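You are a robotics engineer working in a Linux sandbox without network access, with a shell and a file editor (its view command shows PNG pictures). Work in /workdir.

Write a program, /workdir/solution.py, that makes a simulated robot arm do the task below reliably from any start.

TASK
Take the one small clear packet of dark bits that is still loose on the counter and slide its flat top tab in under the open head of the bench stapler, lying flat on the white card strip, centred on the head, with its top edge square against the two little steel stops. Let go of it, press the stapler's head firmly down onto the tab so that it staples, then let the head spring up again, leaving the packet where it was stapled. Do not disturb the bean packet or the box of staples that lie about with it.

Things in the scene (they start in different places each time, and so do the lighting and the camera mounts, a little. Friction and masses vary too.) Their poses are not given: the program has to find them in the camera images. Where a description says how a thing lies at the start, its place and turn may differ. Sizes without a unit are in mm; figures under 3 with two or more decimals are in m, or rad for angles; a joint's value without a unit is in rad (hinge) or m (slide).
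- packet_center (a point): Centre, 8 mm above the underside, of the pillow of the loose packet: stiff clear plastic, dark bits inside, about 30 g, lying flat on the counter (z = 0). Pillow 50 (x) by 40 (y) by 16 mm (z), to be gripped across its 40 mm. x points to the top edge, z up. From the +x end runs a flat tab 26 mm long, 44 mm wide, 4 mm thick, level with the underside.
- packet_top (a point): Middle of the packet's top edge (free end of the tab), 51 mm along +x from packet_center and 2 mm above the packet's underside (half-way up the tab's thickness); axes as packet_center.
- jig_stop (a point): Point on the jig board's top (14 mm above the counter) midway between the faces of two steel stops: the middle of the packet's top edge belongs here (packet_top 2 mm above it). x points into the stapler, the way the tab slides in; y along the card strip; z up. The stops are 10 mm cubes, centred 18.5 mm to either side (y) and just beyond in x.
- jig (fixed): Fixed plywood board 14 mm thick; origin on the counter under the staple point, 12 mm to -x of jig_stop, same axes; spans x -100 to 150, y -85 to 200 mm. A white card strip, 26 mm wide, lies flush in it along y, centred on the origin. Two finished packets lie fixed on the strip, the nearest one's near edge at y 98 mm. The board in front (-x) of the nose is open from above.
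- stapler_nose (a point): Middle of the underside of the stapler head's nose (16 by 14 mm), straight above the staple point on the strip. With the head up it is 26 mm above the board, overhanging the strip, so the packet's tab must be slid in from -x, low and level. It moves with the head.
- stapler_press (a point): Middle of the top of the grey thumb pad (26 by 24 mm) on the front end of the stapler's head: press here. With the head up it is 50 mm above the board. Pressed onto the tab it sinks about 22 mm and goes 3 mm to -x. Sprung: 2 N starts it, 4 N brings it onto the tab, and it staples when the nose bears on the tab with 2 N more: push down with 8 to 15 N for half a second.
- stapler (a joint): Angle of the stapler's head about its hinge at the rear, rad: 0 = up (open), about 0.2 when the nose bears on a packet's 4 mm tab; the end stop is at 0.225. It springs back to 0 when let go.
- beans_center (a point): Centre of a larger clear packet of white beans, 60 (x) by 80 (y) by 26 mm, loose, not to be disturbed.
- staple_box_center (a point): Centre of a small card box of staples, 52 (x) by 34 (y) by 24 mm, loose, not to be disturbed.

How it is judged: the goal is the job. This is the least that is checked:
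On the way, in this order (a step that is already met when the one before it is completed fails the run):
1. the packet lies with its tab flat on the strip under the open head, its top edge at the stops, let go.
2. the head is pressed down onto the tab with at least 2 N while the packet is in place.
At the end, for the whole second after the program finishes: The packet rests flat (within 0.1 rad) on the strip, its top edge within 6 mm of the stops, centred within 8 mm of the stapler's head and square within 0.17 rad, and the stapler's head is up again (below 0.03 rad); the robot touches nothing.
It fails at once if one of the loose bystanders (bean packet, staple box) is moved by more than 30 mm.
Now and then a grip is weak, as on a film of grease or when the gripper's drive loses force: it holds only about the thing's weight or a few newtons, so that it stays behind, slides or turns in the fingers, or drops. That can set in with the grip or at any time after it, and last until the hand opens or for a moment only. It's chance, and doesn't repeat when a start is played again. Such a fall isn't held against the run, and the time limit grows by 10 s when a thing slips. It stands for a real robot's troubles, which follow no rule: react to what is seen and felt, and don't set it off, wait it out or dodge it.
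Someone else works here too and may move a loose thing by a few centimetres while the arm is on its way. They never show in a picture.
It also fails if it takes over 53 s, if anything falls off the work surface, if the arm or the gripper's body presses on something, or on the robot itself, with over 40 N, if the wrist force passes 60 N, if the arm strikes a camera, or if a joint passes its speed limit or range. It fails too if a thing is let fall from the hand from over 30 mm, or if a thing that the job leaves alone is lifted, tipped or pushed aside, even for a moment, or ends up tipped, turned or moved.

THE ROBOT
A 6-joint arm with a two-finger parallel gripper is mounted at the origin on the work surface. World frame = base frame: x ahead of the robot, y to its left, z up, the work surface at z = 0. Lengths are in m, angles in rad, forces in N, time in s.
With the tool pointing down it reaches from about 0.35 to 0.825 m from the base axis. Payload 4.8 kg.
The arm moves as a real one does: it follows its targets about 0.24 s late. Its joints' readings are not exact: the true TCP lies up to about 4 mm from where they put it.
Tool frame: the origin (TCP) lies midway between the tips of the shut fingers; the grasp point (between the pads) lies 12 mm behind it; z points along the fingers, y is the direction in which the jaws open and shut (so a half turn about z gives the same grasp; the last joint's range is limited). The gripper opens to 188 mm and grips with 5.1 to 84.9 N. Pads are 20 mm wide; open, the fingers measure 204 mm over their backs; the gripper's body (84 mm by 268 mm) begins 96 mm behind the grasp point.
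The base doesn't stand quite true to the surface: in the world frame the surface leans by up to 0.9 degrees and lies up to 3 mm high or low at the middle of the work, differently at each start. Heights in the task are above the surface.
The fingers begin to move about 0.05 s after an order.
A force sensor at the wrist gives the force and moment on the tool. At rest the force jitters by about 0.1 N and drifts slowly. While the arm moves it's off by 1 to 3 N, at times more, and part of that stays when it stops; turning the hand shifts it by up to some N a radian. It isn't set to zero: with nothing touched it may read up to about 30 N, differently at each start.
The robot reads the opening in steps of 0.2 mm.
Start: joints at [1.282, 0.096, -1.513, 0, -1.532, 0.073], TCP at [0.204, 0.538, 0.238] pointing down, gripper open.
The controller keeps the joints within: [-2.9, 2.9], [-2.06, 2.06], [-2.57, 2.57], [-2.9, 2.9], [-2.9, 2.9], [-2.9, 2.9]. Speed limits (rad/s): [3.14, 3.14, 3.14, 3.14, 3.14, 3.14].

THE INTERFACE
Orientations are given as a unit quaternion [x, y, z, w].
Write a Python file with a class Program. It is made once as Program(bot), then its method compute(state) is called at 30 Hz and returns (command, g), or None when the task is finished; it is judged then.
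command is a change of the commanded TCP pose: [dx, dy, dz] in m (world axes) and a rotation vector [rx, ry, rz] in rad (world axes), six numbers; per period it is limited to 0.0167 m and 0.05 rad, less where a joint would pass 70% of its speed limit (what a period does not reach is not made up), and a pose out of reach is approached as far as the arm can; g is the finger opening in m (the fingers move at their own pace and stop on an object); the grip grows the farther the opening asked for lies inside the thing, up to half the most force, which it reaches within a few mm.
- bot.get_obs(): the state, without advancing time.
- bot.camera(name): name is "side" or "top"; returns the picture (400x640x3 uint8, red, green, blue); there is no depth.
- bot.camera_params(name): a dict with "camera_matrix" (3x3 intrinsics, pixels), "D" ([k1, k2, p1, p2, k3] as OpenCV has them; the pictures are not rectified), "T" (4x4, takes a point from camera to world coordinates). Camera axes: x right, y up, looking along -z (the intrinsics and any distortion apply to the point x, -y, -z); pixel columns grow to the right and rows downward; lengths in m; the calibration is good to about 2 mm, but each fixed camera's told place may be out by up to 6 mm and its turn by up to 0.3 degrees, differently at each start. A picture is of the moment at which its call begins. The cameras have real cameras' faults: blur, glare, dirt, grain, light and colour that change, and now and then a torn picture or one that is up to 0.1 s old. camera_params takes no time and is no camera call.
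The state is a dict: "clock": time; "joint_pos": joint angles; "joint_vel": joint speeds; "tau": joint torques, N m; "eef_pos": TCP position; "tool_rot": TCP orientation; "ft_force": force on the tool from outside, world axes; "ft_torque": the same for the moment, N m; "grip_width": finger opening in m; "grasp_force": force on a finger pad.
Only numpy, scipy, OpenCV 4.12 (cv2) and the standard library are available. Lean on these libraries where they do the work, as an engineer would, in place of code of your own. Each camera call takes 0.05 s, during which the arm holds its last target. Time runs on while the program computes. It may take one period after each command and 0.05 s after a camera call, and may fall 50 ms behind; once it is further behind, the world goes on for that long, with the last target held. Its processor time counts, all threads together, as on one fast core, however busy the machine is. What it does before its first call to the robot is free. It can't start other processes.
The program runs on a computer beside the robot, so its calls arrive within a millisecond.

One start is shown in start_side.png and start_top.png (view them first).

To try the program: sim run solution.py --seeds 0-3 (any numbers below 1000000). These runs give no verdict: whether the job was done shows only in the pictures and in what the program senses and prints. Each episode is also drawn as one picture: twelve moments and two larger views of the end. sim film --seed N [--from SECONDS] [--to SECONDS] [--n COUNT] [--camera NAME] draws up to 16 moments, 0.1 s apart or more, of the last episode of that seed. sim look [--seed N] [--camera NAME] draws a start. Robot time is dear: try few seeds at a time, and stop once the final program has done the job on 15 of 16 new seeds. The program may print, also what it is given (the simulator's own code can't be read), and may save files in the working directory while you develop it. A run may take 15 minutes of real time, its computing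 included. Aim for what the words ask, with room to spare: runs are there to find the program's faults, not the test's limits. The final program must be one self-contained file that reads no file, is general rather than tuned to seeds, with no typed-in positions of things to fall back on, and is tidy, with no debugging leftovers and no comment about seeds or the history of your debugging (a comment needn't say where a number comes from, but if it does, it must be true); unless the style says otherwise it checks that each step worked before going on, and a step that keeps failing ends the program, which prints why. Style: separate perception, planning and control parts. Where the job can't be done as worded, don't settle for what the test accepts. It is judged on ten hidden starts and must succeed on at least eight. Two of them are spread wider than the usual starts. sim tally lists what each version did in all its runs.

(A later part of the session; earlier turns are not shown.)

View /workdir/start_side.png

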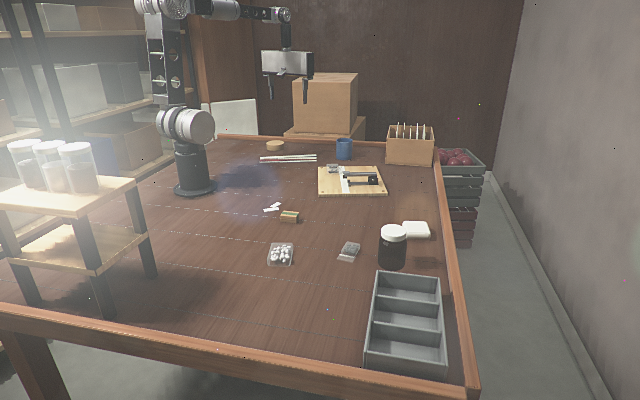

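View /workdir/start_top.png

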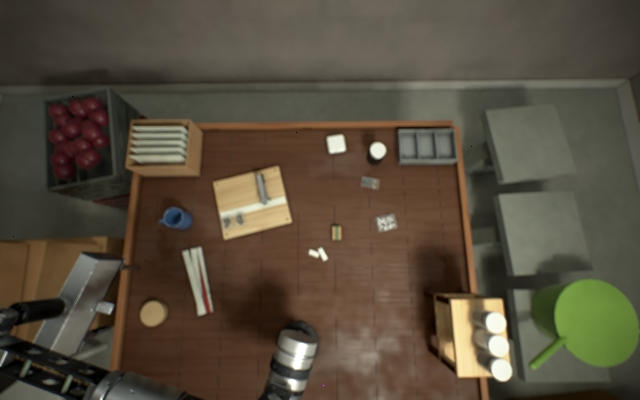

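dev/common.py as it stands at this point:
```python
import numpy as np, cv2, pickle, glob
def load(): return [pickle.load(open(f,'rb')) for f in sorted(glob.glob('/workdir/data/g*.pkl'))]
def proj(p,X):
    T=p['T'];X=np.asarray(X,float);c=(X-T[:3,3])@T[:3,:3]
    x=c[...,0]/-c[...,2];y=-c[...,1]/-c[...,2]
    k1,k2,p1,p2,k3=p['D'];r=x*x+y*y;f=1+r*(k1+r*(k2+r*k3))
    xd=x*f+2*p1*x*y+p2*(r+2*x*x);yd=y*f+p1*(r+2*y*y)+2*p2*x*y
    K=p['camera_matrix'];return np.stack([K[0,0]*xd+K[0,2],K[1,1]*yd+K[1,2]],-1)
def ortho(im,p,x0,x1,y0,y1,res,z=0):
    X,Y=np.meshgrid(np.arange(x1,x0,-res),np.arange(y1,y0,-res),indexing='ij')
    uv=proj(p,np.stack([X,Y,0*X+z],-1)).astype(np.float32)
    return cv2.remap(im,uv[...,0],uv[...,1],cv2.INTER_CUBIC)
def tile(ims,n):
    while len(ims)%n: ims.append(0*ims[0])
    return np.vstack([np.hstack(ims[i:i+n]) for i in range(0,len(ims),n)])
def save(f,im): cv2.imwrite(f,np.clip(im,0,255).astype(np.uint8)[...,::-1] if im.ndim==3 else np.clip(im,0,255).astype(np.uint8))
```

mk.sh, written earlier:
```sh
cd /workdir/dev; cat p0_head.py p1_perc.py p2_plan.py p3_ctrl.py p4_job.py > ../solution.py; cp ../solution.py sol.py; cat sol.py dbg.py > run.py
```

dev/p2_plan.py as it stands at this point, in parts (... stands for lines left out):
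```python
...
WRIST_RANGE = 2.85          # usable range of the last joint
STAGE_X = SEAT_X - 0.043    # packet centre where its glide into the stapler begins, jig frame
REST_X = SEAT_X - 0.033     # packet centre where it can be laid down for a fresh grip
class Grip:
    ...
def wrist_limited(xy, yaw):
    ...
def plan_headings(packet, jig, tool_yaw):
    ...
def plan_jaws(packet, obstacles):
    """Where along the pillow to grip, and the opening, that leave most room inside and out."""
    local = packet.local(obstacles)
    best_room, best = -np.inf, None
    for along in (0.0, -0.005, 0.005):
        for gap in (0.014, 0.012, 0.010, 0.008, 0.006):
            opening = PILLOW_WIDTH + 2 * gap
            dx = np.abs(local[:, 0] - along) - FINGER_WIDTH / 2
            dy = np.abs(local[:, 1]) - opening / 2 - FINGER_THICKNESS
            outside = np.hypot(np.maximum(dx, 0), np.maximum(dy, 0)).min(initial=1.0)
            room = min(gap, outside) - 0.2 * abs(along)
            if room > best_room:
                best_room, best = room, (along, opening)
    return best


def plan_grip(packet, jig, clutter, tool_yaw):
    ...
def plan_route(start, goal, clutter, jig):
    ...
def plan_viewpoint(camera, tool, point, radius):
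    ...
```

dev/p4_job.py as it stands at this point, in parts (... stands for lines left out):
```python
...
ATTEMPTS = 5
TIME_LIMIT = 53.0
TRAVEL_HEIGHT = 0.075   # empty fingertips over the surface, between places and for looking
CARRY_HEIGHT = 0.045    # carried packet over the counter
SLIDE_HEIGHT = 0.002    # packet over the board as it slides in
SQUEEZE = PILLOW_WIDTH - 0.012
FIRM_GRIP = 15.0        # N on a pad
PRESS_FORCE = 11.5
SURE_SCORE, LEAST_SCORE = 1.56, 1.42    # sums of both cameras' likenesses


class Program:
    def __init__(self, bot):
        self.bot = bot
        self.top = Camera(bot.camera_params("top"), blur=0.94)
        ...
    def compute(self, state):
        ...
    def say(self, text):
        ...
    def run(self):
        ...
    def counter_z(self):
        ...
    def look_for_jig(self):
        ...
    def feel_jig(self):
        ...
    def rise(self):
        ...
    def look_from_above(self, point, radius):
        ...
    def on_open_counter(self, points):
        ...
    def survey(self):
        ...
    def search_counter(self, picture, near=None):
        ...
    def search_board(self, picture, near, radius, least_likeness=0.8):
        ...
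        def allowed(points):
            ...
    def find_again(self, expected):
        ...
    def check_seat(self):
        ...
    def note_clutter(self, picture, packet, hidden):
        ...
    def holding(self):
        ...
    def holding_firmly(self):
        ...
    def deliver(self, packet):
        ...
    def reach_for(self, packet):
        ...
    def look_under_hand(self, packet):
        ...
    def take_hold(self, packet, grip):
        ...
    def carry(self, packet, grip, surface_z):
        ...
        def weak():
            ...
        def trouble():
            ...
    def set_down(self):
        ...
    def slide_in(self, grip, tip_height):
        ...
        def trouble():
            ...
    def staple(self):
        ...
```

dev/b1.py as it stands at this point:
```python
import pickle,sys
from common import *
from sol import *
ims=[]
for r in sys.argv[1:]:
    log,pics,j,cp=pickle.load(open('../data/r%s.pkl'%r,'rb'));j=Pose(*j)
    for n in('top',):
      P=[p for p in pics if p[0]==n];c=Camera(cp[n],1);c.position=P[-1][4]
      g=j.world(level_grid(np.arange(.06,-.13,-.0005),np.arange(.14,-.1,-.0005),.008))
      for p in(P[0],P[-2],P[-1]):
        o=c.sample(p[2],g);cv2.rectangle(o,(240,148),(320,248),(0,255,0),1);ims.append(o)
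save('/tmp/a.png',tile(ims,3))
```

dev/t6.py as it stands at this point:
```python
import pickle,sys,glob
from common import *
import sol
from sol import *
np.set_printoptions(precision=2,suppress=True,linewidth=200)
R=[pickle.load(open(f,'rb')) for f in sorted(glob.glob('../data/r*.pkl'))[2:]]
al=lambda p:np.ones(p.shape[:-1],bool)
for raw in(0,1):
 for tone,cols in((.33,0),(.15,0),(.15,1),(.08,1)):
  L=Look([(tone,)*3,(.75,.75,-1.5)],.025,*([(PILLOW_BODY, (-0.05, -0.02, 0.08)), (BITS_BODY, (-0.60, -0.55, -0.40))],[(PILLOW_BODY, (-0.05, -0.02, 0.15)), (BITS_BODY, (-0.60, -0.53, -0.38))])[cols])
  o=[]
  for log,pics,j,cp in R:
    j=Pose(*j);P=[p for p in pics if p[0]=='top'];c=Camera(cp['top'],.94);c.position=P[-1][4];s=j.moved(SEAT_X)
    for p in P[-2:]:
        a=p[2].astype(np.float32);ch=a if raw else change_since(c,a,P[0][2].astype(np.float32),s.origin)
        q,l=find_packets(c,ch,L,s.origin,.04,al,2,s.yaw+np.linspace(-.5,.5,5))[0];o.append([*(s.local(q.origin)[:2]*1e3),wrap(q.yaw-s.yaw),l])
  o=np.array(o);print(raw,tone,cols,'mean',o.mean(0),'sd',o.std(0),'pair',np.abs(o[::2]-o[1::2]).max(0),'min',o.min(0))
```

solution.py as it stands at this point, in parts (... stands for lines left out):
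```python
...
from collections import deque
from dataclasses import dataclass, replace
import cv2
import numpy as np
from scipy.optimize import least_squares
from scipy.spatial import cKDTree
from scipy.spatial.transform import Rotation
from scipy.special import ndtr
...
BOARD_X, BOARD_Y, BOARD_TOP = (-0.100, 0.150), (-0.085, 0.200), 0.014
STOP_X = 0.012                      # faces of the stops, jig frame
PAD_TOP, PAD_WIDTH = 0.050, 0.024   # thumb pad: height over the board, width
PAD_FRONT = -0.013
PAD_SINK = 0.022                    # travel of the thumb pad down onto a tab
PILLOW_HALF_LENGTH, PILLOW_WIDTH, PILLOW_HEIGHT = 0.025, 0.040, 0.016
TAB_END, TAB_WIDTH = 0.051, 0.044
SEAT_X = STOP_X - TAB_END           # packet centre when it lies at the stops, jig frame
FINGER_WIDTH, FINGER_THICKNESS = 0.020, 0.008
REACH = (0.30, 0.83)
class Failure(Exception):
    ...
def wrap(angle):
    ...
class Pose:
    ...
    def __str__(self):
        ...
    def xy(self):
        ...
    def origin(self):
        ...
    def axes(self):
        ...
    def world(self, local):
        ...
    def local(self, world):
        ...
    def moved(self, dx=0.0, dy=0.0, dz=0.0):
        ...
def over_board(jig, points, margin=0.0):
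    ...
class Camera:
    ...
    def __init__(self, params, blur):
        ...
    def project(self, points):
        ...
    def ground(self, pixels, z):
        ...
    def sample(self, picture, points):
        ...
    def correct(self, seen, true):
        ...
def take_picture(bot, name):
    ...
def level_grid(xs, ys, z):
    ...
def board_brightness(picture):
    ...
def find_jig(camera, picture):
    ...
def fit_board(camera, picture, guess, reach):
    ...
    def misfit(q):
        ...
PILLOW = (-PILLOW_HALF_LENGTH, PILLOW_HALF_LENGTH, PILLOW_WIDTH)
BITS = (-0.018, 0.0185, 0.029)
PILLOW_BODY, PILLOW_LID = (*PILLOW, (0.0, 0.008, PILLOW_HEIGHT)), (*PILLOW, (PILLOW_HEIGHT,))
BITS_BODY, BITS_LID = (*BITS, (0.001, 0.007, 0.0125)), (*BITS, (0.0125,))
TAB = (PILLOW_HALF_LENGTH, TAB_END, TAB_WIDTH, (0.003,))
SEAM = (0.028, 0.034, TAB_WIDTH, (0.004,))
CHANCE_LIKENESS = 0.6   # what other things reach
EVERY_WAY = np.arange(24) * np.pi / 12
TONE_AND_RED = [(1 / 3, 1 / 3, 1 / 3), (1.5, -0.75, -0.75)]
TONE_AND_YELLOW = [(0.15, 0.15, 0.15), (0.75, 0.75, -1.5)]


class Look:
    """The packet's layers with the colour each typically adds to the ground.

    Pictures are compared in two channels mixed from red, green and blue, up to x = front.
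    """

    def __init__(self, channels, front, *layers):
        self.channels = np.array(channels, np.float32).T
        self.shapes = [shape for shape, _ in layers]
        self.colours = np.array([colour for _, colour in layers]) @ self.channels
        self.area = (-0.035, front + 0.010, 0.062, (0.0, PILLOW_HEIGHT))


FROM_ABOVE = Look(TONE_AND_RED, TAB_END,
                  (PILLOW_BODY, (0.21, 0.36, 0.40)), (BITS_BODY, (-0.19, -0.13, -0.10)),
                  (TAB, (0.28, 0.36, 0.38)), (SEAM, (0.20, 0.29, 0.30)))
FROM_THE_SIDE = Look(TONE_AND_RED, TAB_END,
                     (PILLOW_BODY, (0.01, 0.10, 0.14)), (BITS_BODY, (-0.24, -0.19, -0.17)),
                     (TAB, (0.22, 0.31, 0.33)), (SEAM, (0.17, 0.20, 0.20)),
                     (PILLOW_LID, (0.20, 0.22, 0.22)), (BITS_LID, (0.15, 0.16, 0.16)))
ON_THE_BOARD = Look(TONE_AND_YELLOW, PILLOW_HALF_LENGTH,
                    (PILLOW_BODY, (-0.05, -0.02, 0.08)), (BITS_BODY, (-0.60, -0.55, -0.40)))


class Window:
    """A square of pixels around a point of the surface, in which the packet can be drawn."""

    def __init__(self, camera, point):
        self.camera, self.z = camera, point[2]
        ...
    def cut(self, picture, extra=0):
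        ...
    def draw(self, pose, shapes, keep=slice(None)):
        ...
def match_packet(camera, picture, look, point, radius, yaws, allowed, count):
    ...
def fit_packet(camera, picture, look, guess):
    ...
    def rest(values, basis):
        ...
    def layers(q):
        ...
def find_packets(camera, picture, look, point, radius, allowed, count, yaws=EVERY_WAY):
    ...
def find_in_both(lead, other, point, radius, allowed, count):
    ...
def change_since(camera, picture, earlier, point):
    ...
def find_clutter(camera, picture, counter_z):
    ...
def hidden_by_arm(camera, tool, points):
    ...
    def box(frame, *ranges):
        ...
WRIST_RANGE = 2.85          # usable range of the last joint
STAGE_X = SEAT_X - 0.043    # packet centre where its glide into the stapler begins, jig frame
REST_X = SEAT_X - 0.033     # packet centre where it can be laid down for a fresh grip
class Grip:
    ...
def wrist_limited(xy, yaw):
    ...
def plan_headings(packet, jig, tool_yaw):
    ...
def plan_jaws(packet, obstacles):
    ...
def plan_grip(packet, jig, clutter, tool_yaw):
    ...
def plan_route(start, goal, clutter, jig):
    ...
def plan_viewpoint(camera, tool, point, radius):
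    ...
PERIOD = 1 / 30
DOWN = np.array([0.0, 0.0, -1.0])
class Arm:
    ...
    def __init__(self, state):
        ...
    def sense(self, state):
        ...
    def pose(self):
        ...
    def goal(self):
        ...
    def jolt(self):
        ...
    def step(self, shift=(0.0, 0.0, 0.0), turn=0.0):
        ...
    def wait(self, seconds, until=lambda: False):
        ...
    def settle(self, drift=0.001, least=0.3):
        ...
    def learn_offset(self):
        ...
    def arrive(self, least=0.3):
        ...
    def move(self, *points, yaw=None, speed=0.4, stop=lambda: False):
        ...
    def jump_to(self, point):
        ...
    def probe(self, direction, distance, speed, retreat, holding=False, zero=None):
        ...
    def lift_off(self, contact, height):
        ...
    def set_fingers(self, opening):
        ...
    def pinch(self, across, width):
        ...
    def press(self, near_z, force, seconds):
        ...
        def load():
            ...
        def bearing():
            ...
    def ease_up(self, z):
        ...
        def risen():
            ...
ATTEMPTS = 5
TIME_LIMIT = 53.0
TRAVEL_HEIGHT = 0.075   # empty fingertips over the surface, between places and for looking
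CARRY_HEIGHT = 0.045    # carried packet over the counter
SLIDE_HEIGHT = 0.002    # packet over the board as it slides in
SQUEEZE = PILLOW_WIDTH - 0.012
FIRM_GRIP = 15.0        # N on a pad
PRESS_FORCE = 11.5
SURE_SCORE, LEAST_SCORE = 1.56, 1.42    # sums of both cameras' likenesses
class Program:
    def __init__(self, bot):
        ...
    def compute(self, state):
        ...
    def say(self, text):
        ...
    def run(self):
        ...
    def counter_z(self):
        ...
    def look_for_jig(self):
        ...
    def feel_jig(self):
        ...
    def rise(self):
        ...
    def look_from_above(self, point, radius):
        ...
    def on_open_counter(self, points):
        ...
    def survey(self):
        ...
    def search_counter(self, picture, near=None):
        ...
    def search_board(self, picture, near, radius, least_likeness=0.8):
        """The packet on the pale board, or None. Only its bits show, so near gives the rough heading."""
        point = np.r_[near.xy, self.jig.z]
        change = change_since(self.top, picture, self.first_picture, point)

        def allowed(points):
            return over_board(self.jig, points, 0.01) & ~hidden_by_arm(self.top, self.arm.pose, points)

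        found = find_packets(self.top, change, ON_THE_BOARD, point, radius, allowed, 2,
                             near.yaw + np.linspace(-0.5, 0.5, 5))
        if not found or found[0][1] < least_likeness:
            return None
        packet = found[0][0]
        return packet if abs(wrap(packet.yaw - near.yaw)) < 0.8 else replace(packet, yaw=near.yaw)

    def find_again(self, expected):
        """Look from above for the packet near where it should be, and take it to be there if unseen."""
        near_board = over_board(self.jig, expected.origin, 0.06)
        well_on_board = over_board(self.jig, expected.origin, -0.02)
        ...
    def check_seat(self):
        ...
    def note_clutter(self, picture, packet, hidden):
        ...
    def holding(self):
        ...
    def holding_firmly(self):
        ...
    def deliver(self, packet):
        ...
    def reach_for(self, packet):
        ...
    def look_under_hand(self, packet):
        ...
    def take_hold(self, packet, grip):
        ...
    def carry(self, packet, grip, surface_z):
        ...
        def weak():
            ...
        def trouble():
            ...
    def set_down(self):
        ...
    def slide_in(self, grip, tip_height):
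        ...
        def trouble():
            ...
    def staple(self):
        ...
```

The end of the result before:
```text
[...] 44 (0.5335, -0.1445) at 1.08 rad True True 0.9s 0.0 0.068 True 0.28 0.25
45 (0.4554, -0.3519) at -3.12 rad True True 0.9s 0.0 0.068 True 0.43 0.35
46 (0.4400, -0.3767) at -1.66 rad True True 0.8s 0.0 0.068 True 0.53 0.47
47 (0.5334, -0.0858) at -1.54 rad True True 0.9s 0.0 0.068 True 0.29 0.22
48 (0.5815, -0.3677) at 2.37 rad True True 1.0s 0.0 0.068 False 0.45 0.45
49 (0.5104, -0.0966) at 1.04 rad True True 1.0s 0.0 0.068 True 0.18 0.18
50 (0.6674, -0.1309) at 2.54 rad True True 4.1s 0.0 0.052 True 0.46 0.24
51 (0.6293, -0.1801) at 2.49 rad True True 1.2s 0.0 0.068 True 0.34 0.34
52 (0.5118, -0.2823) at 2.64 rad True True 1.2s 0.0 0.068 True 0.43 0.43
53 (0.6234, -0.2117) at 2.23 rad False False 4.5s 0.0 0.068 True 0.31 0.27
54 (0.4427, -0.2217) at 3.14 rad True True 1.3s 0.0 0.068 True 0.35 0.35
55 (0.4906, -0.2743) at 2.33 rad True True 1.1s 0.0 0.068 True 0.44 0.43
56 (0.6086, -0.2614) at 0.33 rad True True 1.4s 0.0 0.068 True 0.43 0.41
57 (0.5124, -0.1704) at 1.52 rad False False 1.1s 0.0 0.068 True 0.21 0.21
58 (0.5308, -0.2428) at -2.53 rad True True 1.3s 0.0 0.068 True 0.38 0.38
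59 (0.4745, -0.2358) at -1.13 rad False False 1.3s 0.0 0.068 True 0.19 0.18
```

```bash
cd /workdir/dev; python3 - <<'E'
s=open('p2_plan.py').read()
s=s.replace("(0.014, 0.012, 0.010, 0.008, 0.006)","(0.014, 0.012, 0.010, 0.008)").replace("min(gap, outside) - 0.2 * abs(along)","min(gap, outside) + 0.15 * gap - 0.2 * abs(along)")
open('p2_plan.py','w').write(s)
s=open('p4_job.py').read()
s=s.replace("1.56, 1.42","1.52, 1.42")
open('p4_job.py','w').write(s)
E
sh mk.sh; for y in 190 105 45; do cp run.py drop$y.py; cat >> drop$y.py <<E
_B2=Program
class Program(_B2):
    k=0
    def compute(s,st):
        r=super().compute(st)
        if r is not None and s.k<4 and (s.k or ('carry' in s.log[-1][0] and s.jig.local(s.arm.position)[1]>-$y/1000 and s.arm.position[2]>s.jig.z+.025)):
            if not s.k:print('DROP',st['clock'],s.jig.local(s.arm.position))
            s.k+=1;return r[0],0.05
        return r
E
done; cd ..; (sim run dev/run.py --seeds 2; sim run dev/drop190.py --seeds 8; sim run dev/drop105.py --seeds 9; sim run dev/drop45.py --seeds 10)
```

```text
seed 2: ran (30.05 s, 0.48 s of it while the program computed)
  peaks (forces smoothed over 0.04 s; joint_speed as a share of its limit): {'wrist_N': 12.96, 'joint_speed': 0.24}; upsets: ['packet was moved 19 mm at 8.9 s']
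  printed:
    /workdir/data/r22838354348.pkl
    [ 6.7 s] jig felt [-6.1 -4.1  4.8] mm from where it was seen
    [ 9.7 s] the side camera cannot confirm the packet; looking again from above
    [22.0 s] stops felt 3.4 mm from where expected, -1.3 mm off centre
    [23.8 s] packet seen -1.4, -3.4 mm from its place
    [27.8 s] press held 0.6 mm from the depth of a tab; head back up to 50 mm
    [28.6 s] packet seen -1.6, -3.7 mm from its place
    [28.6 s] stapled
seed 2 drawn, picture: /workdir/pics/film_72_2.png
1 run
seed 8: ran (42.86 s, 0.36 s of it while the program computed)
  peaks (forces smoothed over 0.04 s; joint_speed as a share of its limit): {'wrist_N': 20.48, 'joint_speed': 0.28}; upsets: ['packet was moved 16 mm at 10.0 s']
  printed:
    /workdir/data/r22916884398.pkl
    [ 7.2 s] jig felt [1.6 3.7 2.1] mm from where it was seen
    [10.8 s] the packet has been moved
    DROP 16.5083 [-0.10814085 -0.18940137  0.03496888]
    [16.6 s] carrying stopped: jaws 45 mm, 0 N
    [22.8 s] carrying stopped: jaws 40 mm, 14 N
    [34.9 s] stops felt -0.2 mm from where expected, -0.7 mm off centre
    [36.6 s] packet seen 0.3, 1.2 mm from its place
    [40.6 s] press held 0.8 mm from the depth of a tab; head back up to 49 mm
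    [41.4 s] packet seen 0.4, 1.2 mm from its place
    [41.4 s] stapled
seed 8 drawn, picture: /workdir/pics/film_73_8.png
1 run
seed 9: ran (36.34 s, 1.23 s of it while the program computed)
  peaks (forces smoothed over 0.04 s; joint_speed as a share of its limit): {'wrist_N': 15.9, 'joint_speed': 0.34}; upsets: ['packet was moved 22 mm at 9.4 s']
  printed:
    /workdir/data/r23010407026.pkl
    [ 7.1 s] jig felt [-5.3  0.7  0.4] mm from where it was seen
    [10.2 s] the side camera cannot confirm the packet; looking again from above
    DROP 17.4083 [-0.09888103 -0.09851871  0.03536443]
    [17.5 s] carrying stopped: jaws 45 mm, 0 N
    [19.0 s] the packet cannot be made out; going by where it was last known to be
    [28.3 s] stops felt -1.5 mm from where expected, -0.2 mm off centre
    [30.1 s] the packet does not show against the board; going by touch alone
    [34.1 s] press held 0.6 mm from the depth of a tab; head back up to 50 mm
    [34.9 s] the packet does not show against the board; going by touch alone
    [34.9 s] stapled
seed 9 drawn, picture: /workdir/pics/film_74_9.png
1 run
seed 10: ran (33.31 s, 0.53 s of it while the program computed)
  peaks (forces smoothed over 0.04 s; joint_speed as a share of its limit): {'wrist_N': 13.43, 'joint_speed': 0.33}
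  printed:
    /workdir/data/r23099801025.pkl
    [ 7.4 s] jig felt [1.5 1.  4.7] mm from where it was seen
    DROP 16.5333 [-0.08246357 -0.04231024  0.03415224]
    [16.6 s] carrying stopped: jaws 45 mm, 0 N
    [25.3 s] stops felt 1.2 mm from where expected, -0.7 mm off centre
    [27.0 s] the packet does not show against the board; going by touch alone
    [31.1 s] press held 0.5 mm from the depth of a tab; head back up to 50 mm
    [31.9 s] the packet does not show against the board; going by touch alone
    [31.9 s] stapled
seed 10 drawn, picture: /workdir/pics/film_75_10.png
1 run
```

```bash
cd /workdir/dev; python3 b1.py 23010407026 23099801025; cat > t8.py <<'E'
import pickle,sys,glob
from common import *
from sol import *
al=lambda p:np.ones(p.shape[:-1],bool)
for r in sys.argv[1:]:
    log,pics,j,cp=pickle.load(open('../data/r%s.pkl'%r,'rb'))
    j=Pose(*j);P=[p for p in pics if p[0]=='top'];c=Camera(cp['top'],.94);c.position=P[-1][4];s=j.moved(SEAT_X)
    for p in P[-2:]:
        ch=change_since(c,p[2].astype(np.float32),P[0][2].astype(np.float32),s.origin)
        for tone,t in((.15,1),(.33,.3),(.33,0.01)):
          L=Look([(tone,)*3,(.75*t,.75*t,-1.5*t)],.025,(PILLOW_BODY, (-0.05, -0.02, 0.08)), (BITS_BODY, (-0.60, -0.55, -0.40)))
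          print(r,tone,t,[((s.local(q.origin)[:2]*1e3).round(1),round(l,2)) for q,l in find_packets(c,ch,L,s.origin,.05,al,2,s.yaw+np.linspace(-.5,.5,5))])
        print(c.sample(p[2],s.world([[[0,0,.008],[0,.04,0]]])))
E
python3 t8.py 23010407026 23099801025
```

View /tmp/a.png

```text
23010407026 0.15 1 [(array([-0.8, 59. ]), np.float64(0.22)), (array([-10.5, -48.8]), np.float64(0.19))]
23010407026 0.33 0.3 [(array([-1.2, -2.7]), np.float64(0.8)), (array([-40.6,  49.1]), np.float64(0.49))]
23010407026 0.33 0.01 [(array([-1.1, -2.6]), np.float64(0.87)), (array([-40.7,  49.2]), np.float64(0.51))]
[[[221 224 218]
  [255 255 253]]]
23010407026 0.15 1 [(array([  6.4, -48.1]), np.float64(0.42)), (array([-15.9,  54.8]), np.float64(0.18))]
23010407026 0.33 0.3 [(array([-0.9, -2.6]), np.float64(0.81)), (array([-40.9,  49.2]), np.float64(0.49))]
23010407026 0.33 0.01 [(array([-0.9, -2.5]), np.float64(0.88)), (array([-41. ,  49.3]), np.float64(0.51))]
[[[222 226 210]
  [255 255 254]]]
23099801025 0.15 1 [(array([ 2.6, -0.7]), np.float64(0.72)), (array([-38.8,  40.4]), np.float64(0.48))]
23099801025 0.33 0.3 [(array([ 0.8, -1.1]), np.float64(0.94)), (array([ 0.3, -1.4]), np.float64(0.92))]
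23099801025 0.33 0.01 [(array([ 0.8, -1.1]), np.float64(0.95)), (array([ 0.2, -1.4]), np.float64(0.93))]
[[[158 156 153]
  [255 254 228]]]
23099801025 0.15 1 [(array([ 2.6, -0.9]), np.float64(0.72)), (array([-43.3,  26.5]), np.float64(0.56))]
23099801025 0.33 0.3 [(array([ 0.7, -1.3]), np.float64(0.94)), (array([ 0. , -1.6]), np.float64(0.91))]
23099801025 0.33 0.01 [(array([ 0.7, -1.3]), np.float64(0.95)), (array([ 0. , -1.7]), np.float64(0.92))]
[[[158 157 152]
  [255 254 229]]]
```

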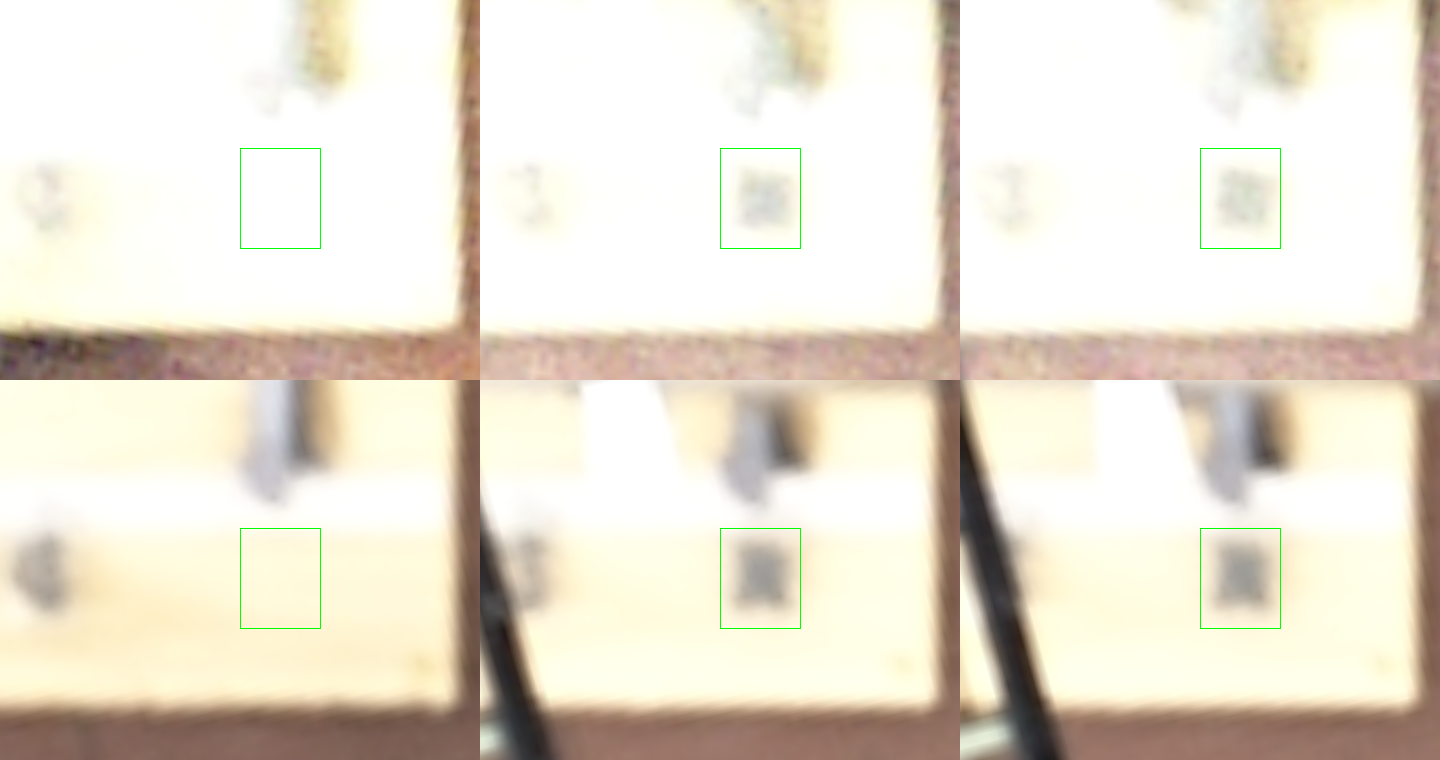

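```bash
cd /workdir/dev; python3 - <<'E'
s=open('p1_perc.py').read()
s=s.replace('''ON_THE_BOARD = Look(TONE_AND_YELLOW, PILLOW_HALF_LENGTH,
                    (PILLOW_BODY, (-0.05, -0.02, 0.08)), (BITS_BODY, (-0.60, -0.55, -0.40)))
''','''# On the board, yellow tells the bits from shadows; where it is overexposed only tone is left.
ON_THE_BOARD = [Look(channels, PILLOW_HALF_LENGTH,
                     (PILLOW_BODY, (-0.05, -0.02, 0.08)), (BITS_BODY, (-0.60, -0.55, -0.40)))
                for channels in (TONE_AND_YELLOW, TONE_ONLY)]
''')
s=s.replace("(0.75, 0.75, -1.5)]\n","(0.75, 0.75, -1.5)]\nTONE_ONLY = [(1 / 3, 1 / 3, 1 / 3), (0, 0, 0)]\n")
open('p1_perc.py','w').write(s)
s=open('p4_job.py').read()
s=s.replace('''        found = find_packets(self.top, change, ON_THE_BOARD, point, radius, allowed, 2,
                             near.yaw + np.linspace(-0.5, 0.5, 5))
        if not found or found[0][1] < least_likeness:
            return None
        packet = found[0][0]
''','''        yaws = near.yaw + np.linspace(-0.5, 0.5, 5)
        found = [fit for look in ON_THE_BOARD
                 for fit in find_packets(self.top, change, look, point, radius, allowed, 2, yaws)]
        packet, likeness = max(found, key=lambda fit: fit[1], default=(None, 0.0))
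        if likeness < least_likeness:
            return None
''')
open('p4_job.py','w').write(s)
E
sh mk.sh; cat > t9.py <<'E'
import pickle,sys,glob
from common import *
from sol import *
for f in sorted(glob.glob('../data/r*.pkl'))[2:]:
    log,pics,j,cp=pickle.load(open(f,'rb'))
    class B:
        def camera_params(s,n):return cp[n]
        def get_obs(s):return log[-1][1]
    G=Program(B());G.jig=Pose(*j);P=[p for p in pics if p[0]=='top'];G.top.position=P[-1][4];G.first_picture=P[0][2].astype(np.float32);s=G.jig.moved(SEAT_X);o=[]
    for p in P[1:]:
        G.arm.position=np.array(p[3][:3]);G.arm.yaw=p[3][3];q=G.search_board(p[2].astype(np.float32),s,.08)
        o.append(None if q is None else (s.local(q.origin)[:2]*1e3).round(1).tolist())
    print(f[-15:],o)
E
python3 t9.py; cat ../solution.py
```

```text
21956845794.pkl [None, [-1.3, -3.3], [-1.5, -3.3]]
21956854150.pkl [None, [0.7, -0.3], [0.7, -0.4]]
22194330595.pkl [[-32.2, -30.3], [-36.4, -2.4], [-3.4, -3.9], [-4.9, -3.2]]
22194360685.pkl [None, [-0.9, -2.6], [-1.6, -3.1], [-1.2, -3.4]]
22194363338.pkl [None, [0.2, -5.1], [0.2, -5.1]]
22194455198.pkl [None, [-22.1, 1.4], [-20.8, 3.2], [-0.5, 2.7], [-0.5, 2.1]]
22248215003.pkl [None, [0.5, 0.2], [0.2, -0.9]]
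22264779152.pkl [[10.7, 76.7], [-1.6, -2.5], [-2.4, -2.9]]
22838354348.pkl [None, None, [-1.4, -3.4], [-1.6, -3.7]]
22916884398.pkl [None, None, None, [0.3, 1.2], [0.4, 1.2]]
23010407026.pkl [None, None, None, [-1.1, -2.6], [-0.9, -2.5]]
23099801025.pkl [[9.4, 36.2], [-44.4, -16.3], [0.8, -1.1], [0.7, -1.3]]
"""Staple the loose packet: find it, slide its tab under the stapler, let go, press the head.

The cameras place things only to about a centimetre, so the arm first feels the jig (board
top, front and sides of the stapler's head) and the cameras are corrected to agree with it.

Parts: geometry, perception, planning, control (Arm), and the job itself (Program).
"""
from collections import deque
from dataclasses import dataclass, replace

import cv2
import numpy as np
from scipy.optimize import least_squares
from scipy.spatial import cKDTree
from scipy.spatial.transform import Rotation
from scipy.special import ndtr

cv2.setNumThreads(1)

# ------------------------------------------------------------------------------------------
# Geometry (m, rad)
# ------------------------------------------------------------------------------------------
BOARD_X, BOARD_Y, BOARD_TOP = (-0.100, 0.150), (-0.085, 0.200), 0.014
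STOP_X = 0.012                      # faces of the stops, jig frame
PAD_TOP, PAD_WIDTH = 0.050, 0.024   # thumb pad: height over the board, width
PAD_FRONT = -0.013
PAD_SINK = 0.022                    # travel of the thumb pad down onto a tab
PILLOW_HALF_LENGTH, PILLOW_WIDTH, PILLOW_HEIGHT = 0.025, 0.040, 0.016
TAB_END, TAB_WIDTH = 0.051, 0.044
SEAT_X = STOP_X - TAB_END           # packet centre when it lies at the stops, jig frame
FINGER_WIDTH, FINGER_THICKNESS = 0.020, 0.008
REACH = (0.30, 0.83)


class Failure(Exception):
    """A step went wrong and the job cannot go on."""


def wrap(angle):
    return (angle + np.pi) % (2 * np.pi) - np.pi


@dataclass(frozen=True)
class Pose:
    """A level frame: origin x, y, height z of the surface it lies on, and heading."""
    x: float
    y: float
    z: float
    yaw: float

    def __str__(self):
        return f"({self.x:.4f}, {self.y:.4f}) at {self.yaw:.2f} rad"

    @property
    def xy(self):
        return np.array([self.x, self.y])

    @property
    def origin(self):
        return np.array([self.x, self.y, self.z])

    @property
    def axes(self):
        c, s = np.cos(self.yaw), np.sin(self.yaw)
        return np.array([[c, s, 0.0], [-s, c, 0.0], [0.0, 0.0, 1.0]])

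    def world(self, local):
        return np.asarray(local) @ self.axes + self.origin

    def local(self, world):
        return (np.asarray(world) - self.origin) @ self.axes.T

    def moved(self, dx=0.0, dy=0.0, dz=0.0):
        return Pose(*self.world([dx, dy, dz]), self.yaw)


def over_board(jig, points, margin=0.0):
    local = jig.local(points)
    x, y = local[..., 0], local[..., 1]
    return ((BOARD_X[0] - margin < x) & (x < BOARD_X[1] + margin)
            & (BOARD_Y[0] - margin < y) & (y < BOARD_Y[1] + margin))


# ------------------------------------------------------------------------------------------
# Perception
# ------------------------------------------------------------------------------------------
class Camera:
    """A fixed camera's geometry; blur is the softness of its pictures in pixels."""

    def __init__(self, params, blur):
        self.blur = blur
        self.matrix = np.array(params["camera_matrix"], float)
        self.distortion = np.array(params["D"], float)
        pose = np.array(params["T"], float)
        self.rotation = pose[:3, :3] * [1, -1, -1]
        self.position = pose[:3, 3].copy()

    def project(self, points):
        local = (np.asarray(points, float) - self.position) @ self.rotation
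        x, y = local[..., 0] / local[..., 2], local[..., 1] / local[..., 2]
        k1, k2, p1, p2, k3 = self.distortion
        r2 = x * x + y * y
        radial = 1 + r2 * (k1 + r2 * (k2 + r2 * k3))
        u = x * radial + 2 * p1 * x * y + p2 * (r2 + 2 * x * x)
        v = y * radial + 2 * p2 * x * y + p1 * (r2 + 2 * y * y)
        return np.stack([u, v], -1) * np.diag(self.matrix)[:2] + self.matrix[:2, 2]

    def ground(self, pixels, z):
        """Where the pixels' rays meet the level z, and how that point moves per metre of z."""
        pixels = np.asarray(pixels, float)
        flat = cv2.undistortPoints(pixels.reshape(-1, 1, 2), self.matrix, self.distortion)[:, 0]
        rays = np.c_[flat, np.ones(len(flat))] @ self.rotation.T
        slope = (rays[:, :2] / rays[:, 2:]).reshape(pixels.shape)
        return self.position[:2] + slope * (z - self.position[2]), slope

    def sample(self, picture, points):
        pixels = self.project(points).astype(np.float32)
        return cv2.remap(picture, pixels[..., 0], pixels[..., 1], cv2.INTER_LINEAR,
                         borderMode=cv2.BORDER_REPLICATE)

    def correct(self, seen, true):
        """Shift the camera so that what it saw at one pose is seen at the other."""
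        self.position += true.origin - seen.origin


def take_picture(bot, name):
    """Median of three frames at equal brightness: drops grain, flicker and torn frames."""
    frames = [bot.camera(name) for _ in range(3)]
    levels = [np.mean(cv2.mean(frame)[:3]) + 1e-3 for frame in frames]
    a, b, c = (cv2.convertScaleAbs(frame, alpha=np.median(levels) / level)
               for frame, level in zip(frames, levels))
    return np.maximum(np.minimum(a, b), np.minimum(np.maximum(a, b), c)).astype(np.float32)


def level_grid(xs, ys, z):
    x, y = np.meshgrid(xs, ys, indexing="ij")
    return np.stack([x, y, np.full_like(x, z)], -1)


def board_brightness(picture):
    """High on the yellow plywood and the white strip, low on the red-brown counter."""
    return cv2.GaussianBlur(np.ascontiguousarray(picture[..., 1]), (0, 0), 0.7)


def find_jig(camera, picture):
    """The jig's board top: the bright rectangle of its size, its stapler facing the robot."""
    step, rim = 0.008, 0.024
    xs = np.arange(BOARD_X[0] - rim, BOARD_X[1] + rim, step)
    ys = np.arange(BOARD_Y[0] - rim, BOARD_Y[1] + rim, step)
    template = over_board(Pose(0, 0, 0, 0), level_grid(xs, ys, 0.0)).astype(np.float32)
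    search_x, search_y = np.arange(0.0, 1.0, step), np.arange(-0.8, 0.8, step)
    brightness = board_brightness(picture)
    best_score, best = 0.0, None
    for yaw in np.arange(-0.9, 0.91, 0.06):
        frame = Pose(0.0, 0.0, BOARD_TOP, yaw)
        plan = camera.sample(brightness, frame.world(level_grid(search_x, search_y, 0.0)))
        _, score, _, (j, i) = cv2.minMaxLoc(cv2.matchTemplate(plan, template, cv2.TM_CCOEFF_NORMED))
        if score > best_score:
            best_score, best = score, frame.moved(search_x[i] - xs[0], search_y[j] - ys[0])
    if best_score < 0.6:
        return None
    return fit_board(camera, picture, best, reach=0.016)


def fit_board(camera, picture, guess, reach):
    """Fit the board's outline to the edges found within reach of the guessed one."""
    (x0, x1), (y0, y1) = BOARD_X, BOARD_Y
    corners = np.array([[x0, y0, 0], [x1, y0, 0], [x1, y1, 0], [x0, y1, 0]])
    sides = np.roll(corners, -1, 0) - corners
    along = np.linspace(0.1, 0.9, 20)
    points = (corners[:, None] + along[:, None] * sides[:, None]).reshape(-1, 3)
    normals = np.cross(sides / np.linalg.norm(sides, axis=1, keepdims=True), [0, 0, 1])
    normals = np.repeat(normals, len(along), 0)
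    offsets = np.arange(-reach, reach, 0.0005)
    brightness = board_brightness(picture)
    profiles = camera.sample(brightness, guess.world(points[:, None] + offsets[:, None] * normals[:, None]))
    fall = -np.gradient(cv2.GaussianBlur(profiles, (21, 1), 4), axis=1)
    edges = guess.world(points + offsets[fall.argmax(1), None] * normals)

    def misfit(q):
        return ((Pose(q[0], q[1], guess.z, q[2]).local(edges) - points) * normals).sum(1) - q[3]

    q = least_squares(misfit, [guess.x, guess.y, guess.yaw, 0.0], loss="soft_l1", f_scale=0.001).x
    return Pose(q[0], q[1], guess.z, q[2])


# The packet is drawn as layers, each the outline of level rectangles:
# (x from, x to, width, heights), in the packet's frame.
PILLOW = (-PILLOW_HALF_LENGTH, PILLOW_HALF_LENGTH, PILLOW_WIDTH)
BITS = (-0.018, 0.0185, 0.029)
PILLOW_BODY, PILLOW_LID = (*PILLOW, (0.0, 0.008, PILLOW_HEIGHT)), (*PILLOW, (PILLOW_HEIGHT,))
BITS_BODY, BITS_LID = (*BITS, (0.001, 0.007, 0.0125)), (*BITS, (0.0125,))
TAB = (PILLOW_HALF_LENGTH, TAB_END, TAB_WIDTH, (0.003,))
SEAM = (0.028, 0.034, TAB_WIDTH, (0.004,))
CHANCE_LIKENESS = 0.6   # what other things reach
EVERY_WAY = np.arange(24) * np.pi / 12
TONE_AND_RED = [(1 / 3, 1 / 3, 1 / 3), (1.5, -0.75, -0.75)]
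TONE_AND_YELLOW = [(0.15, 0.15, 0.15), (0.75, 0.75, -1.5)]
TONE_ONLY = [(1 / 3, 1 / 3, 1 / 3), (0, 0, 0)]


class Look:
    """The packet's layers with the colour each typically adds to the ground.

    Pictures are compared in two channels mixed from red, green and blue, up to x = front.
    """

    def __init__(self, channels, front, *layers):
        self.channels = np.array(channels, np.float32).T
        self.shapes = [shape for shape, _ in layers]
        self.colours = np.array([colour for _, colour in layers]) @ self.channels
        self.area = (-0.035, front + 0.010, 0.062, (0.0, PILLOW_HEIGHT))


FROM_ABOVE = Look(TONE_AND_RED, TAB_END,
                  (PILLOW_BODY, (0.21, 0.36, 0.40)), (BITS_BODY, (-0.19, -0.13, -0.10)),
                  (TAB, (0.28, 0.36, 0.38)), (SEAM, (0.20, 0.29, 0.30)))
FROM_THE_SIDE = Look(TONE_AND_RED, TAB_END,
                     (PILLOW_BODY, (0.01, 0.10, 0.14)), (BITS_BODY, (-0.24, -0.19, -0.17)),
                     (TAB, (0.22, 0.31, 0.33)), (SEAM, (0.17, 0.20, 0.20)),
                     (PILLOW_LID, (0.20, 0.22, 0.22)), (BITS_LID, (0.15, 0.16, 0.16)))
# On the board, yellow tells the bits from shadows; where it is overexposed only tone is left.
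ON_THE_BOARD = [Look(channels, PILLOW_HALF_LENGTH,
                     (PILLOW_BODY, (-0.05, -0.02, 0.08)), (BITS_BODY, (-0.60, -0.55, -0.40)))
                for channels in (TONE_AND_YELLOW, TONE_ONLY)]


class Window:
    """A square of pixels around a point of the surface, in which the packet can be drawn."""

    def __init__(self, camera, point):
        self.camera, self.z = camera, point[2]
        self.centre = np.rint(camera.project(point)).astype(int)
        self.radius = int(0.075 * camera.matrix[0, 0] / np.linalg.norm(point - camera.position)) + 1
        span = np.arange(-self.radius, self.radius + 1)
        self.offsets = np.stack(np.meshgrid(span, span), -1)
        ground, slope = camera.ground(self.centre + self.offsets, self.z)
        r = self.radius
        self.pixel_size = np.stack([ground[r, r + 1] - ground[r, r], ground[r + 1, r] - ground[r, r]], 1)
        self.ground, self.slope = ground.reshape(-1, 2), slope.reshape(-1, 2)

    def cut(self, picture, extra=0):
        size = 2 * (self.radius + extra) + 1
        return cv2.getRectSubPix(picture, (size, size), tuple(self.centre.astype(float)))

    def draw(self, pose, shapes, keep=slice(None)):
        """Coverage (pixels x shapes) of the shapes of a packet lying at pose."""
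        turn = pose.axes[:2, :2]
        soft = np.linalg.norm(turn @ self.pixel_size, axis=1) * self.camera.blur
        ground, slope = (self.ground[keep] - pose.xy) @ turn.T, self.slope[keep] @ turn.T
        layers = []
        for x0, x1, width, heights in shapes:
            local = ground + slope * np.array(heights)[:, None, None]
            x, y = local[..., 0], np.abs(local[..., 1])
            cover = (ndtr((x - x0) / soft[0]) - ndtr((x - x1) / soft[0])) * ndtr((width / 2 - y) / soft[1])
            layers.append(cover.max(0))
        return np.stack(layers, 1)


def match_packet(camera, picture, look, point, radius, yaws, allowed, count):
    """The few places within radius of a point that look most like the packet, as poses."""
    window = Window(camera, point)
    extra = int(radius / np.linalg.norm(window.pixel_size, axis=0).min()) + 1
    span = np.arange(-extra, extra + 1)
    places = camera.ground(window.centre + np.stack(np.meshgrid(span, span), -1), point[2])[0]
    places += point[:2] - places[extra, extra]
    places = np.dstack([places, np.full(places.shape[:2], point[2])])

    region = window.cut(picture, extra)
    backdrop = cv2.medianBlur(np.clip(region, 0, 255).astype(np.uint8), 2 * window.radius - 1)
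    contrast = (region - backdrop) @ look.channels
    energy = np.sum(contrast ** 2, axis=2)
    size = window.offsets.shape[:2]
    scores = []
    for yaw in yaws:
        pose = Pose(*point, yaw)
        mask = window.draw(pose, [look.area])[:, 0] > 0.5
        template = window.draw(pose, look.shapes) @ look.colours
        template = (template - template[mask].mean(0)) * mask[:, None]
        template = (template / np.linalg.norm(template)).reshape(*size, 2).astype(np.float32)
        mask = mask.reshape(size).astype(np.float32)
        power = np.maximum(cv2.matchTemplate(energy, mask, cv2.TM_CCORR), 4 * mask.sum())
        scores.append(cv2.matchTemplate(contrast, template, cv2.TM_CCORR) / np.sqrt(power))
    turns, scores = np.argmax(scores, 0), np.max(scores, 0)
    scores[(np.linalg.norm(places - point, axis=2) > radius) | ~allowed(places)] = 0
    poses = []
    while len(poses) < count and scores.max() > 0:
        index = np.unravel_index(scores.argmax(), scores.shape)
        poses.append(Pose(*places[index], yaws[turns[index]]))
        scores[np.linalg.norm(places - places[index], axis=2) < 0.02] = 0
    return poses


def fit_packet(camera, picture, look, guess):
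    """Refine a pose with the layers' colours left free: (pose, likeness from 0 to 1)."""
    window = Window(camera, guess.world([0.013, 0.0, 0.0]))
    keep = window.draw(guess, [look.area])[:, 0] > 0.5
    seen = window.cut(picture).reshape(-1, 3)[keep] @ look.channels
    backdrop = np.c_[np.ones(keep.sum()), window.offsets.reshape(-1, 2)[keep]]

    def rest(values, basis):
        return (values - basis @ np.linalg.lstsq(basis, values, rcond=None)[0]).ravel()

    def layers(q):
        return window.draw(Pose(q[0], q[1], guess.z, q[2]), look.shapes, keep)

    fit = least_squares(lambda q: rest(seen, np.c_[backdrop, layers(q)]), [guess.x, guess.y, guess.yaw],
                        x_scale=[0.002, 0.002, 0.05], method="lm", ftol=1e-3, max_nfev=40)
    seen, typical = rest(seen, backdrop), rest(layers(fit.x) @ look.colours, backdrop)
    explained = 1 - 2 * fit.cost / (seen @ seen + 1e-6)
    correlation = seen @ typical / (np.linalg.norm(seen) * np.linalg.norm(typical) + 1e-6)
< truncated lines 324-753 >
...raddle
        yield from arm.wait(0.15)
        board = yield from arm.probe(DOWN, 0.028, 0.018, retreat=0.010)
        if board is None:
            raise Failure("the board was not felt under the stapler")
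        yield from arm.lift_off(board, 0.003)
        stops = yield from arm.probe(ahead, 0.032, 0.018, retreat=0.008)
        if stops is None:
            raise Failure("the stops were not felt")
        yield from arm.wait(0.25)
        arm.opening = 0.05

        correction = np.array([seen.local(stops)[0] + FINGER_WIDTH / 2 - STOP_X, y, board[2] - seen.z])
        if np.abs(correction).max() > 0.018:
            raise Failure("what was felt does not fit the jig as it was seen")
        self.jig = seen.moved(*correction)
        self.top.correct(seen, self.jig)
        self.say(f"jig felt {np.round(1000 * correction, 1)} mm from where it was seen")

    # ---- finding the packet ----

    def rise(self):
        arm = self.arm
        yield from arm.move(np.r_[arm.goal[:2], max(arm.goal[2], self.jig.z + TRAVEL_HEIGHT)], speed=0.2)

    def look_from_above(self, point, radius):
        """Lift the empty hand out of the top camera's view of a place, and take a picture."""
        arm = self.arm
        yield from self.rise()
        view = plan_viewpoint(self.top, Pose(*arm.goal, arm.target_yaw), point, radius)
        yield from arm.move(view.origin, speed=0.3)
        yield from arm.wait(0.35)
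        return take_picture(self.bot, "top")

    def on_open_counter(self, points):
        radius = np.linalg.norm(points[..., :2], axis=-1)
        return ((REACH[0] < radius) & (radius < REACH[1]) & (points[..., 0] > 0.15)
                & ~over_board(self.jig, points, 0.01))

    def survey(self):
        """Search the first picture for the packet, then see whether it still lies there."""
        yield from self.rise()
        packet = self.search_counter(self.first_picture)
        if packet is None:
            beside_jig = self.jig.world([0.0, -0.2, -BOARD_TOP])
            packet = self.search_counter((yield from self.look_from_above(beside_jig, 0.1)))
        if packet is None:
            raise Failure("the loose packet is not to be seen")
        self.note_clutter(self.first_picture, packet, lambda points: np.zeros(len(points), bool))
        return (yield from self.find_again(packet))

    def search_counter(self, picture, near=None):
        """The packet on the counter, near a pose or anywhere, or None.

        The top camera leads unless glare or grain defeats it. The side camera, which alone
        sees under the hand, is made to agree with the result.
        """
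        top = (self.top, picture, FROM_ABOVE)
        side = (self.side, take_picture(self.bot, "side"), FROM_THE_SIDE)
        if near is None:
            whole = (np.array([np.mean(REACH), 0.0, self.counter_z]), 0.6, self.on_open_counter, 8)
            tiles = level_grid([0.42, 0.62], [-0.45, -0.25, -0.05, 0.15], self.counter_z).reshape(-1, 3)
            parts = [(point, 0.15, self.on_open_counter, 2) for point in tiles]
        else:
            whole = (np.r_[near.xy, self.counter_z], 0.10, self.on_open_counter, 3)
            parts = [whole]
        score, from_top, from_side = find_in_both(top, side, *whole)
        if score < SURE_SCORE:
            for part in parts:
                other_score, other_side, other_top = find_in_both(side, top, *part)
                if other_score > score and other_top is not None:
                    score, from_top, from_side = other_score, other_top, other_side
        if score < LEAST_SCORE:
            return None
        self.side_aligned = from_side is not None
        if self.side_aligned:
            self.side.correct(from_side, from_top)
        return from_top

    def search_board(self, picture, near, radius, least_likeness=0.8):
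        """The packet on the pale board, or None. Only its bits show, so near gives the rough heading."""
        point = np.r_[near.xy, self.jig.z]
        change = change_since(self.top, picture, self.first_picture, point)

        def allowed(points):
            return over_board(self.jig, points, 0.01) & ~hidden_by_arm(self.top, self.arm.pose, points)

        yaws = near.yaw + np.linspace(-0.5, 0.5, 5)
        found = [fit for look in ON_THE_BOARD
                 for fit in find_packets(self.top, change, look, point, radius, allowed, 2, yaws)]
        packet, likeness = max(found, key=lambda fit: fit[1], default=(None, 0.0))
        if likeness < least_likeness:
            return None
        return packet if abs(wrap(packet.yaw - near.yaw)) < 0.8 else replace(packet, yaw=near.yaw)

    def find_again(self, expected):
        """Look from above for the packet near where it should be, and take it to be there if unseen."""
        near_board = over_board(self.jig, expected.origin, 0.06)
        well_on_board = over_board(self.jig, expected.origin, -0.02)
        picture = yield from self.look_from_above(expected.origin, 0.04 if well_on_board else 0.07)
        packet = self.search_board(picture, expected, 0.08) if near_board else None
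        if packet is None:
            packet = self.search_counter(picture, expected)
            if packet is None and near_board:
                packet = self.search_board(picture, expected, 0.05, CHANCE_LIKENESS)
            if packet is None and not well_on_board:
                packet = self.search_counter(picture)
        if packet is None:
            self.say("the packet cannot be made out; going by where it was last known to be")
            return expected
        if not over_board(self.jig, packet.origin):
            self.note_clutter(picture, packet, lambda points: hidden_by_arm(self.top, self.arm.pose, points))
        return packet

    def check_seat(self):
        """Touch places the packet finely; this looks whether it has got away. Its pose if so."""
        seat = self.jig.moved(SEAT_X)
        seen = self.search_board((yield from self.look_from_above(seat.origin, 0.04)), seat, 0.05)
        if seen is None:
            self.say("the packet does not show against the board; going by touch alone")
            return None
        x, y, _ = seat.local(seen.origin)
        self.say(f"packet seen {1000 * x:.1f}, {1000 * y:.1f} mm from its place")
        return seen if np.hypot(x, y) > 0.010 else None

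    def note_clutter(self, picture, packet, hidden):
        """Renew the map of other things on the counter, except where they are hidden."""
        points = find_clutter(self.top, picture, self.counter_z)
        local = packet.local(points)
        on_packet = (np.abs(local[:, 0] - 0.013) < 0.048) & (np.abs(local[:, 1]) < 0.032)
        fresh = points[~(on_packet | over_board(self.jig, points, 0.012) | hidden(points))]
        self.clutter = np.r_[self.clutter[hidden(self.clutter)], fresh]

    # ---- handling the packet ----

    def holding(self):
        return abs(self.arm.width - PILLOW_WIDTH) < 0.003

    def holding_firmly(self):
        return self.holding() and self.arm.pad_force > FIRM_GRIP

    def deliver(self, packet):
        """One try at taking the packet to the stops: (where it should lie now, stops felt)."""
        arm, jig = self.arm, self.jig
        packet, grip = yield from self.reach_for(packet)
        surface_z = yield from self.take_hold(packet, grip)
        if surface_z is None:
            return packet, False
        twist, tip_height = packet.yaw - arm.yaw, arm.position[2] - surface_z

        at_stops = False
        arrived = yield from self.carry(packet, grip, surface_z)
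        hand = arm.pose
        if arrived and grip.completes_turn:
            at_stops = yield from self.slide_in(grip, tip_height)
            hand = arm.pose
        elif self.holding():
            yield from self.set_down()
            hand = arm.pose
        yield from arm.set_fingers(0.06)

        lying = replace(hand, yaw=wrap(hand.yaw + twist)).moved(-grip.along)
        x, y, _ = jig.local(lying.origin)
        if at_stops or (x > SEAT_X and abs(y) < 0.01):
            return jig.moved(SEAT_X), at_stops
        return replace(lying, z=jig.z if over_board(jig, lying.origin) else self.counter_z), False

    def reach_for(self, packet):
        """Bring the open hand over the packet, making sure that it has not been moved meanwhile."""
        arm = self.arm
        looked_twice = False
        for _ in range(4):
            grip = plan_grip(packet, self.jig, self.clutter, arm.target_yaw)
            arm.opening = grip.opening
            above = packet.world([grip.along, 0, TRAVEL_HEIGHT])
            yield from arm.move(np.r_[above[:2], max(arm.goal[2], above[2])], above, yaw=grip.yaw)
            yield from arm.arrive()
            if over_board(self.jig, packet.origin, 0.01):
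                return packet, grip
            seen = self.look_under_hand(packet)
            if seen is None:
                if looked_twice:
                    return packet, grip
                self.say("the side camera cannot confirm the packet; looking again from above")
                packet, looked_twice = (yield from self.find_again(packet)), True
            elif np.linalg.norm(seen.xy - packet.xy) < 0.005:
                return packet, grip
            else:
                self.say("the packet has been moved")
                packet = seen
        raise Failure("the packet keeps moving")

    def look_under_hand(self, packet):
        """The packet as the side camera sees it, lying about the same way round, or None."""
        if not self.side_aligned:
            return None
        found = find_packets(self.side, take_picture(self.bot, "side"), FROM_THE_SIDE, packet.origin,
                             0.08, self.on_open_counter, 2, packet.yaw + np.linspace(-0.3, 0.3, 3))
        if not found:
            return None
        seen, likeness = found[0]
        in_place = np.linalg.norm(seen.xy - packet.xy) < 0.005
        convincing = likeness > (CHANCE_LIKENESS if in_place else 0.76)
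        return seen if convincing and abs(wrap(seen.yaw - packet.yaw)) < 0.2 else None

    def take_hold(self, packet, grip):
        """Feel for the surface beside the pillow and close on it: the surface's height, or None."""
        arm = self.arm
        on_board = over_board(self.jig, packet.origin)
        yield from arm.move(packet.world([grip.along, 0, 0.022 if on_board else 0.032]), speed=0.15)
        yield from arm.wait(0.25)
        contact = yield from arm.probe(DOWN, 0.045, 0.022, retreat=0.004)
        if contact is None or contact[2] > packet.z + (0.005 if on_board else 0.011):
            self.say("the fingers did not come down beside the packet")
            return None
        yield from arm.wait(0.1)
        for _ in range(2):
            yield from arm.set_fingers(SQUEEZE)
            yield from arm.wait(0.4, until=self.holding_firmly)
            if self.holding_firmly():
                return contact[2]
            self.say(f"poor grip: jaws {1000 * arm.width:.0f} mm, {arm.pad_force:.0f} N")
            missed = not self.holding()
            yield from arm.set_fingers(grip.opening)
            if missed:
                break
        return None

    def carry(self, packet, grip, surface_z):
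        """Take the packet low over the counter to the front of the stapler. True if it arrived."""
        arm, jig = self.arm, self.jig
        x, y, _ = jig.local(packet.origin)
        in_lane = BOARD_X[0] < x < 0 and abs(y) < 0.04
        z = jig.z + 0.012 if in_lane else self.counter_z + np.clip(surface_z - self.counter_z, 0, 0.007) + CARRY_HEIGHT
        end_x = STAGE_X if grip.completes_turn and not in_lane else REST_X
        route = [np.r_[jig.moved(end_x + grip.along).xy, z]]
        if not in_lane:
            route.insert(0, np.r_[plan_route(arm.goal, route[0], self.clutter, jig), z])

        def weak():
            return not self.holding_firmly()

        def trouble():
            return not self.holding() or arm.jolt > 12

        yield from arm.move(np.r_[arm.goal[:2], z], speed=0.11, stop=weak)
        yield from arm.wait(0.2, until=weak)
        if not weak() and (yield from arm.move(*route, yaw=grip.place_yaw, speed=0.3, stop=trouble)):
            yield from arm.wait(0.3, until=trouble)
            if not trouble():
                yield from arm.arrive(least=0.0)
                return self.holding()
        self.say(f"carrying stopped: jaws {1000 * arm.width:.0f} mm, {arm.pad_force:.0f} N")
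        if self.holding():
            yield from arm.jump_to(arm.position)
            yield from arm.settle()
        return False

    def set_down(self):
        arm = self.arm
        yield from arm.probe(DOWN, arm.goal[2] - self.counter_z + 0.012, 0.022, retreat=0.003, holding=True)

    def slide_in(self, grip, tip_height):
        """Glide down to just over the board and slide the tab in. True if the stops are felt."""
        arm, jig = self.arm, self.jig
        zero, seat_x = arm.force, SEAT_X + grip.along

        def trouble():
            return not self.holding() or np.linalg.norm(arm.force - zero) > 6

        glide = [jig.world([seat_x - short, 0, tip_height + SLIDE_HEIGHT]) for short in (0.023, 0.008)]
        if not (yield from arm.move(*glide, speed=0.035, stop=trouble)):
            self.say("the packet slipped or touched something short of the stops")
            yield from arm.jump_to(arm.position - 0.003 * DOWN)
            return False
        contact = yield from arm.probe(jig.axes[0], 0.019, 0.012, retreat=0.002, holding=True, zero=zero)
        yield from arm.wait(0.15)
        if contact is None or not self.holding():
            self.say("the stops were not felt through the packet")
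            return False
        x, y, _ = jig.local(contact)
        self.say(f"stops felt {1000 * (x - seat_x):.1f} mm from where expected, {1000 * y:.1f} mm off centre")
        return abs(x - seat_x) < 0.010 and abs(y) < 0.005

    # ---- stapling ----

    def staple(self):
        """Press the thumb pad with the shut fingers, and feel the head follow them up again."""
        arm, jig = self.arm, self.jig
        over_pad = jig.world([-0.001, 0, PAD_TOP + 0.006])
        bearing_z = jig.z + PAD_TOP - PAD_SINK + 0.002
        arm.opening = 0.0
        yield from arm.move(np.r_[over_pad[:2], jig.z + TRAVEL_HEIGHT], over_pad, speed=0.25)
        for _ in range(2):
            yield from arm.settle()
            held = yield from arm.press(bearing_z, PRESS_FORCE, seconds=0.7)
            depth = arm.position[2] - bearing_z
            followed_to = yield from arm.ease_up(over_pad[2] + 0.006)
            self.say(f"press {'held' if held else 'not held'} {1000 * depth:.1f} mm from the depth of a tab; "
                     f"head back up to {1000 * (followed_to - jig.z):.0f} mm")
            if held and abs(depth) < 0.004 and followed_to > jig.z + PAD_TOP - 0.005:
                return
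        raise Failure("the head did not bear firmly on the tab and spring up again")
```

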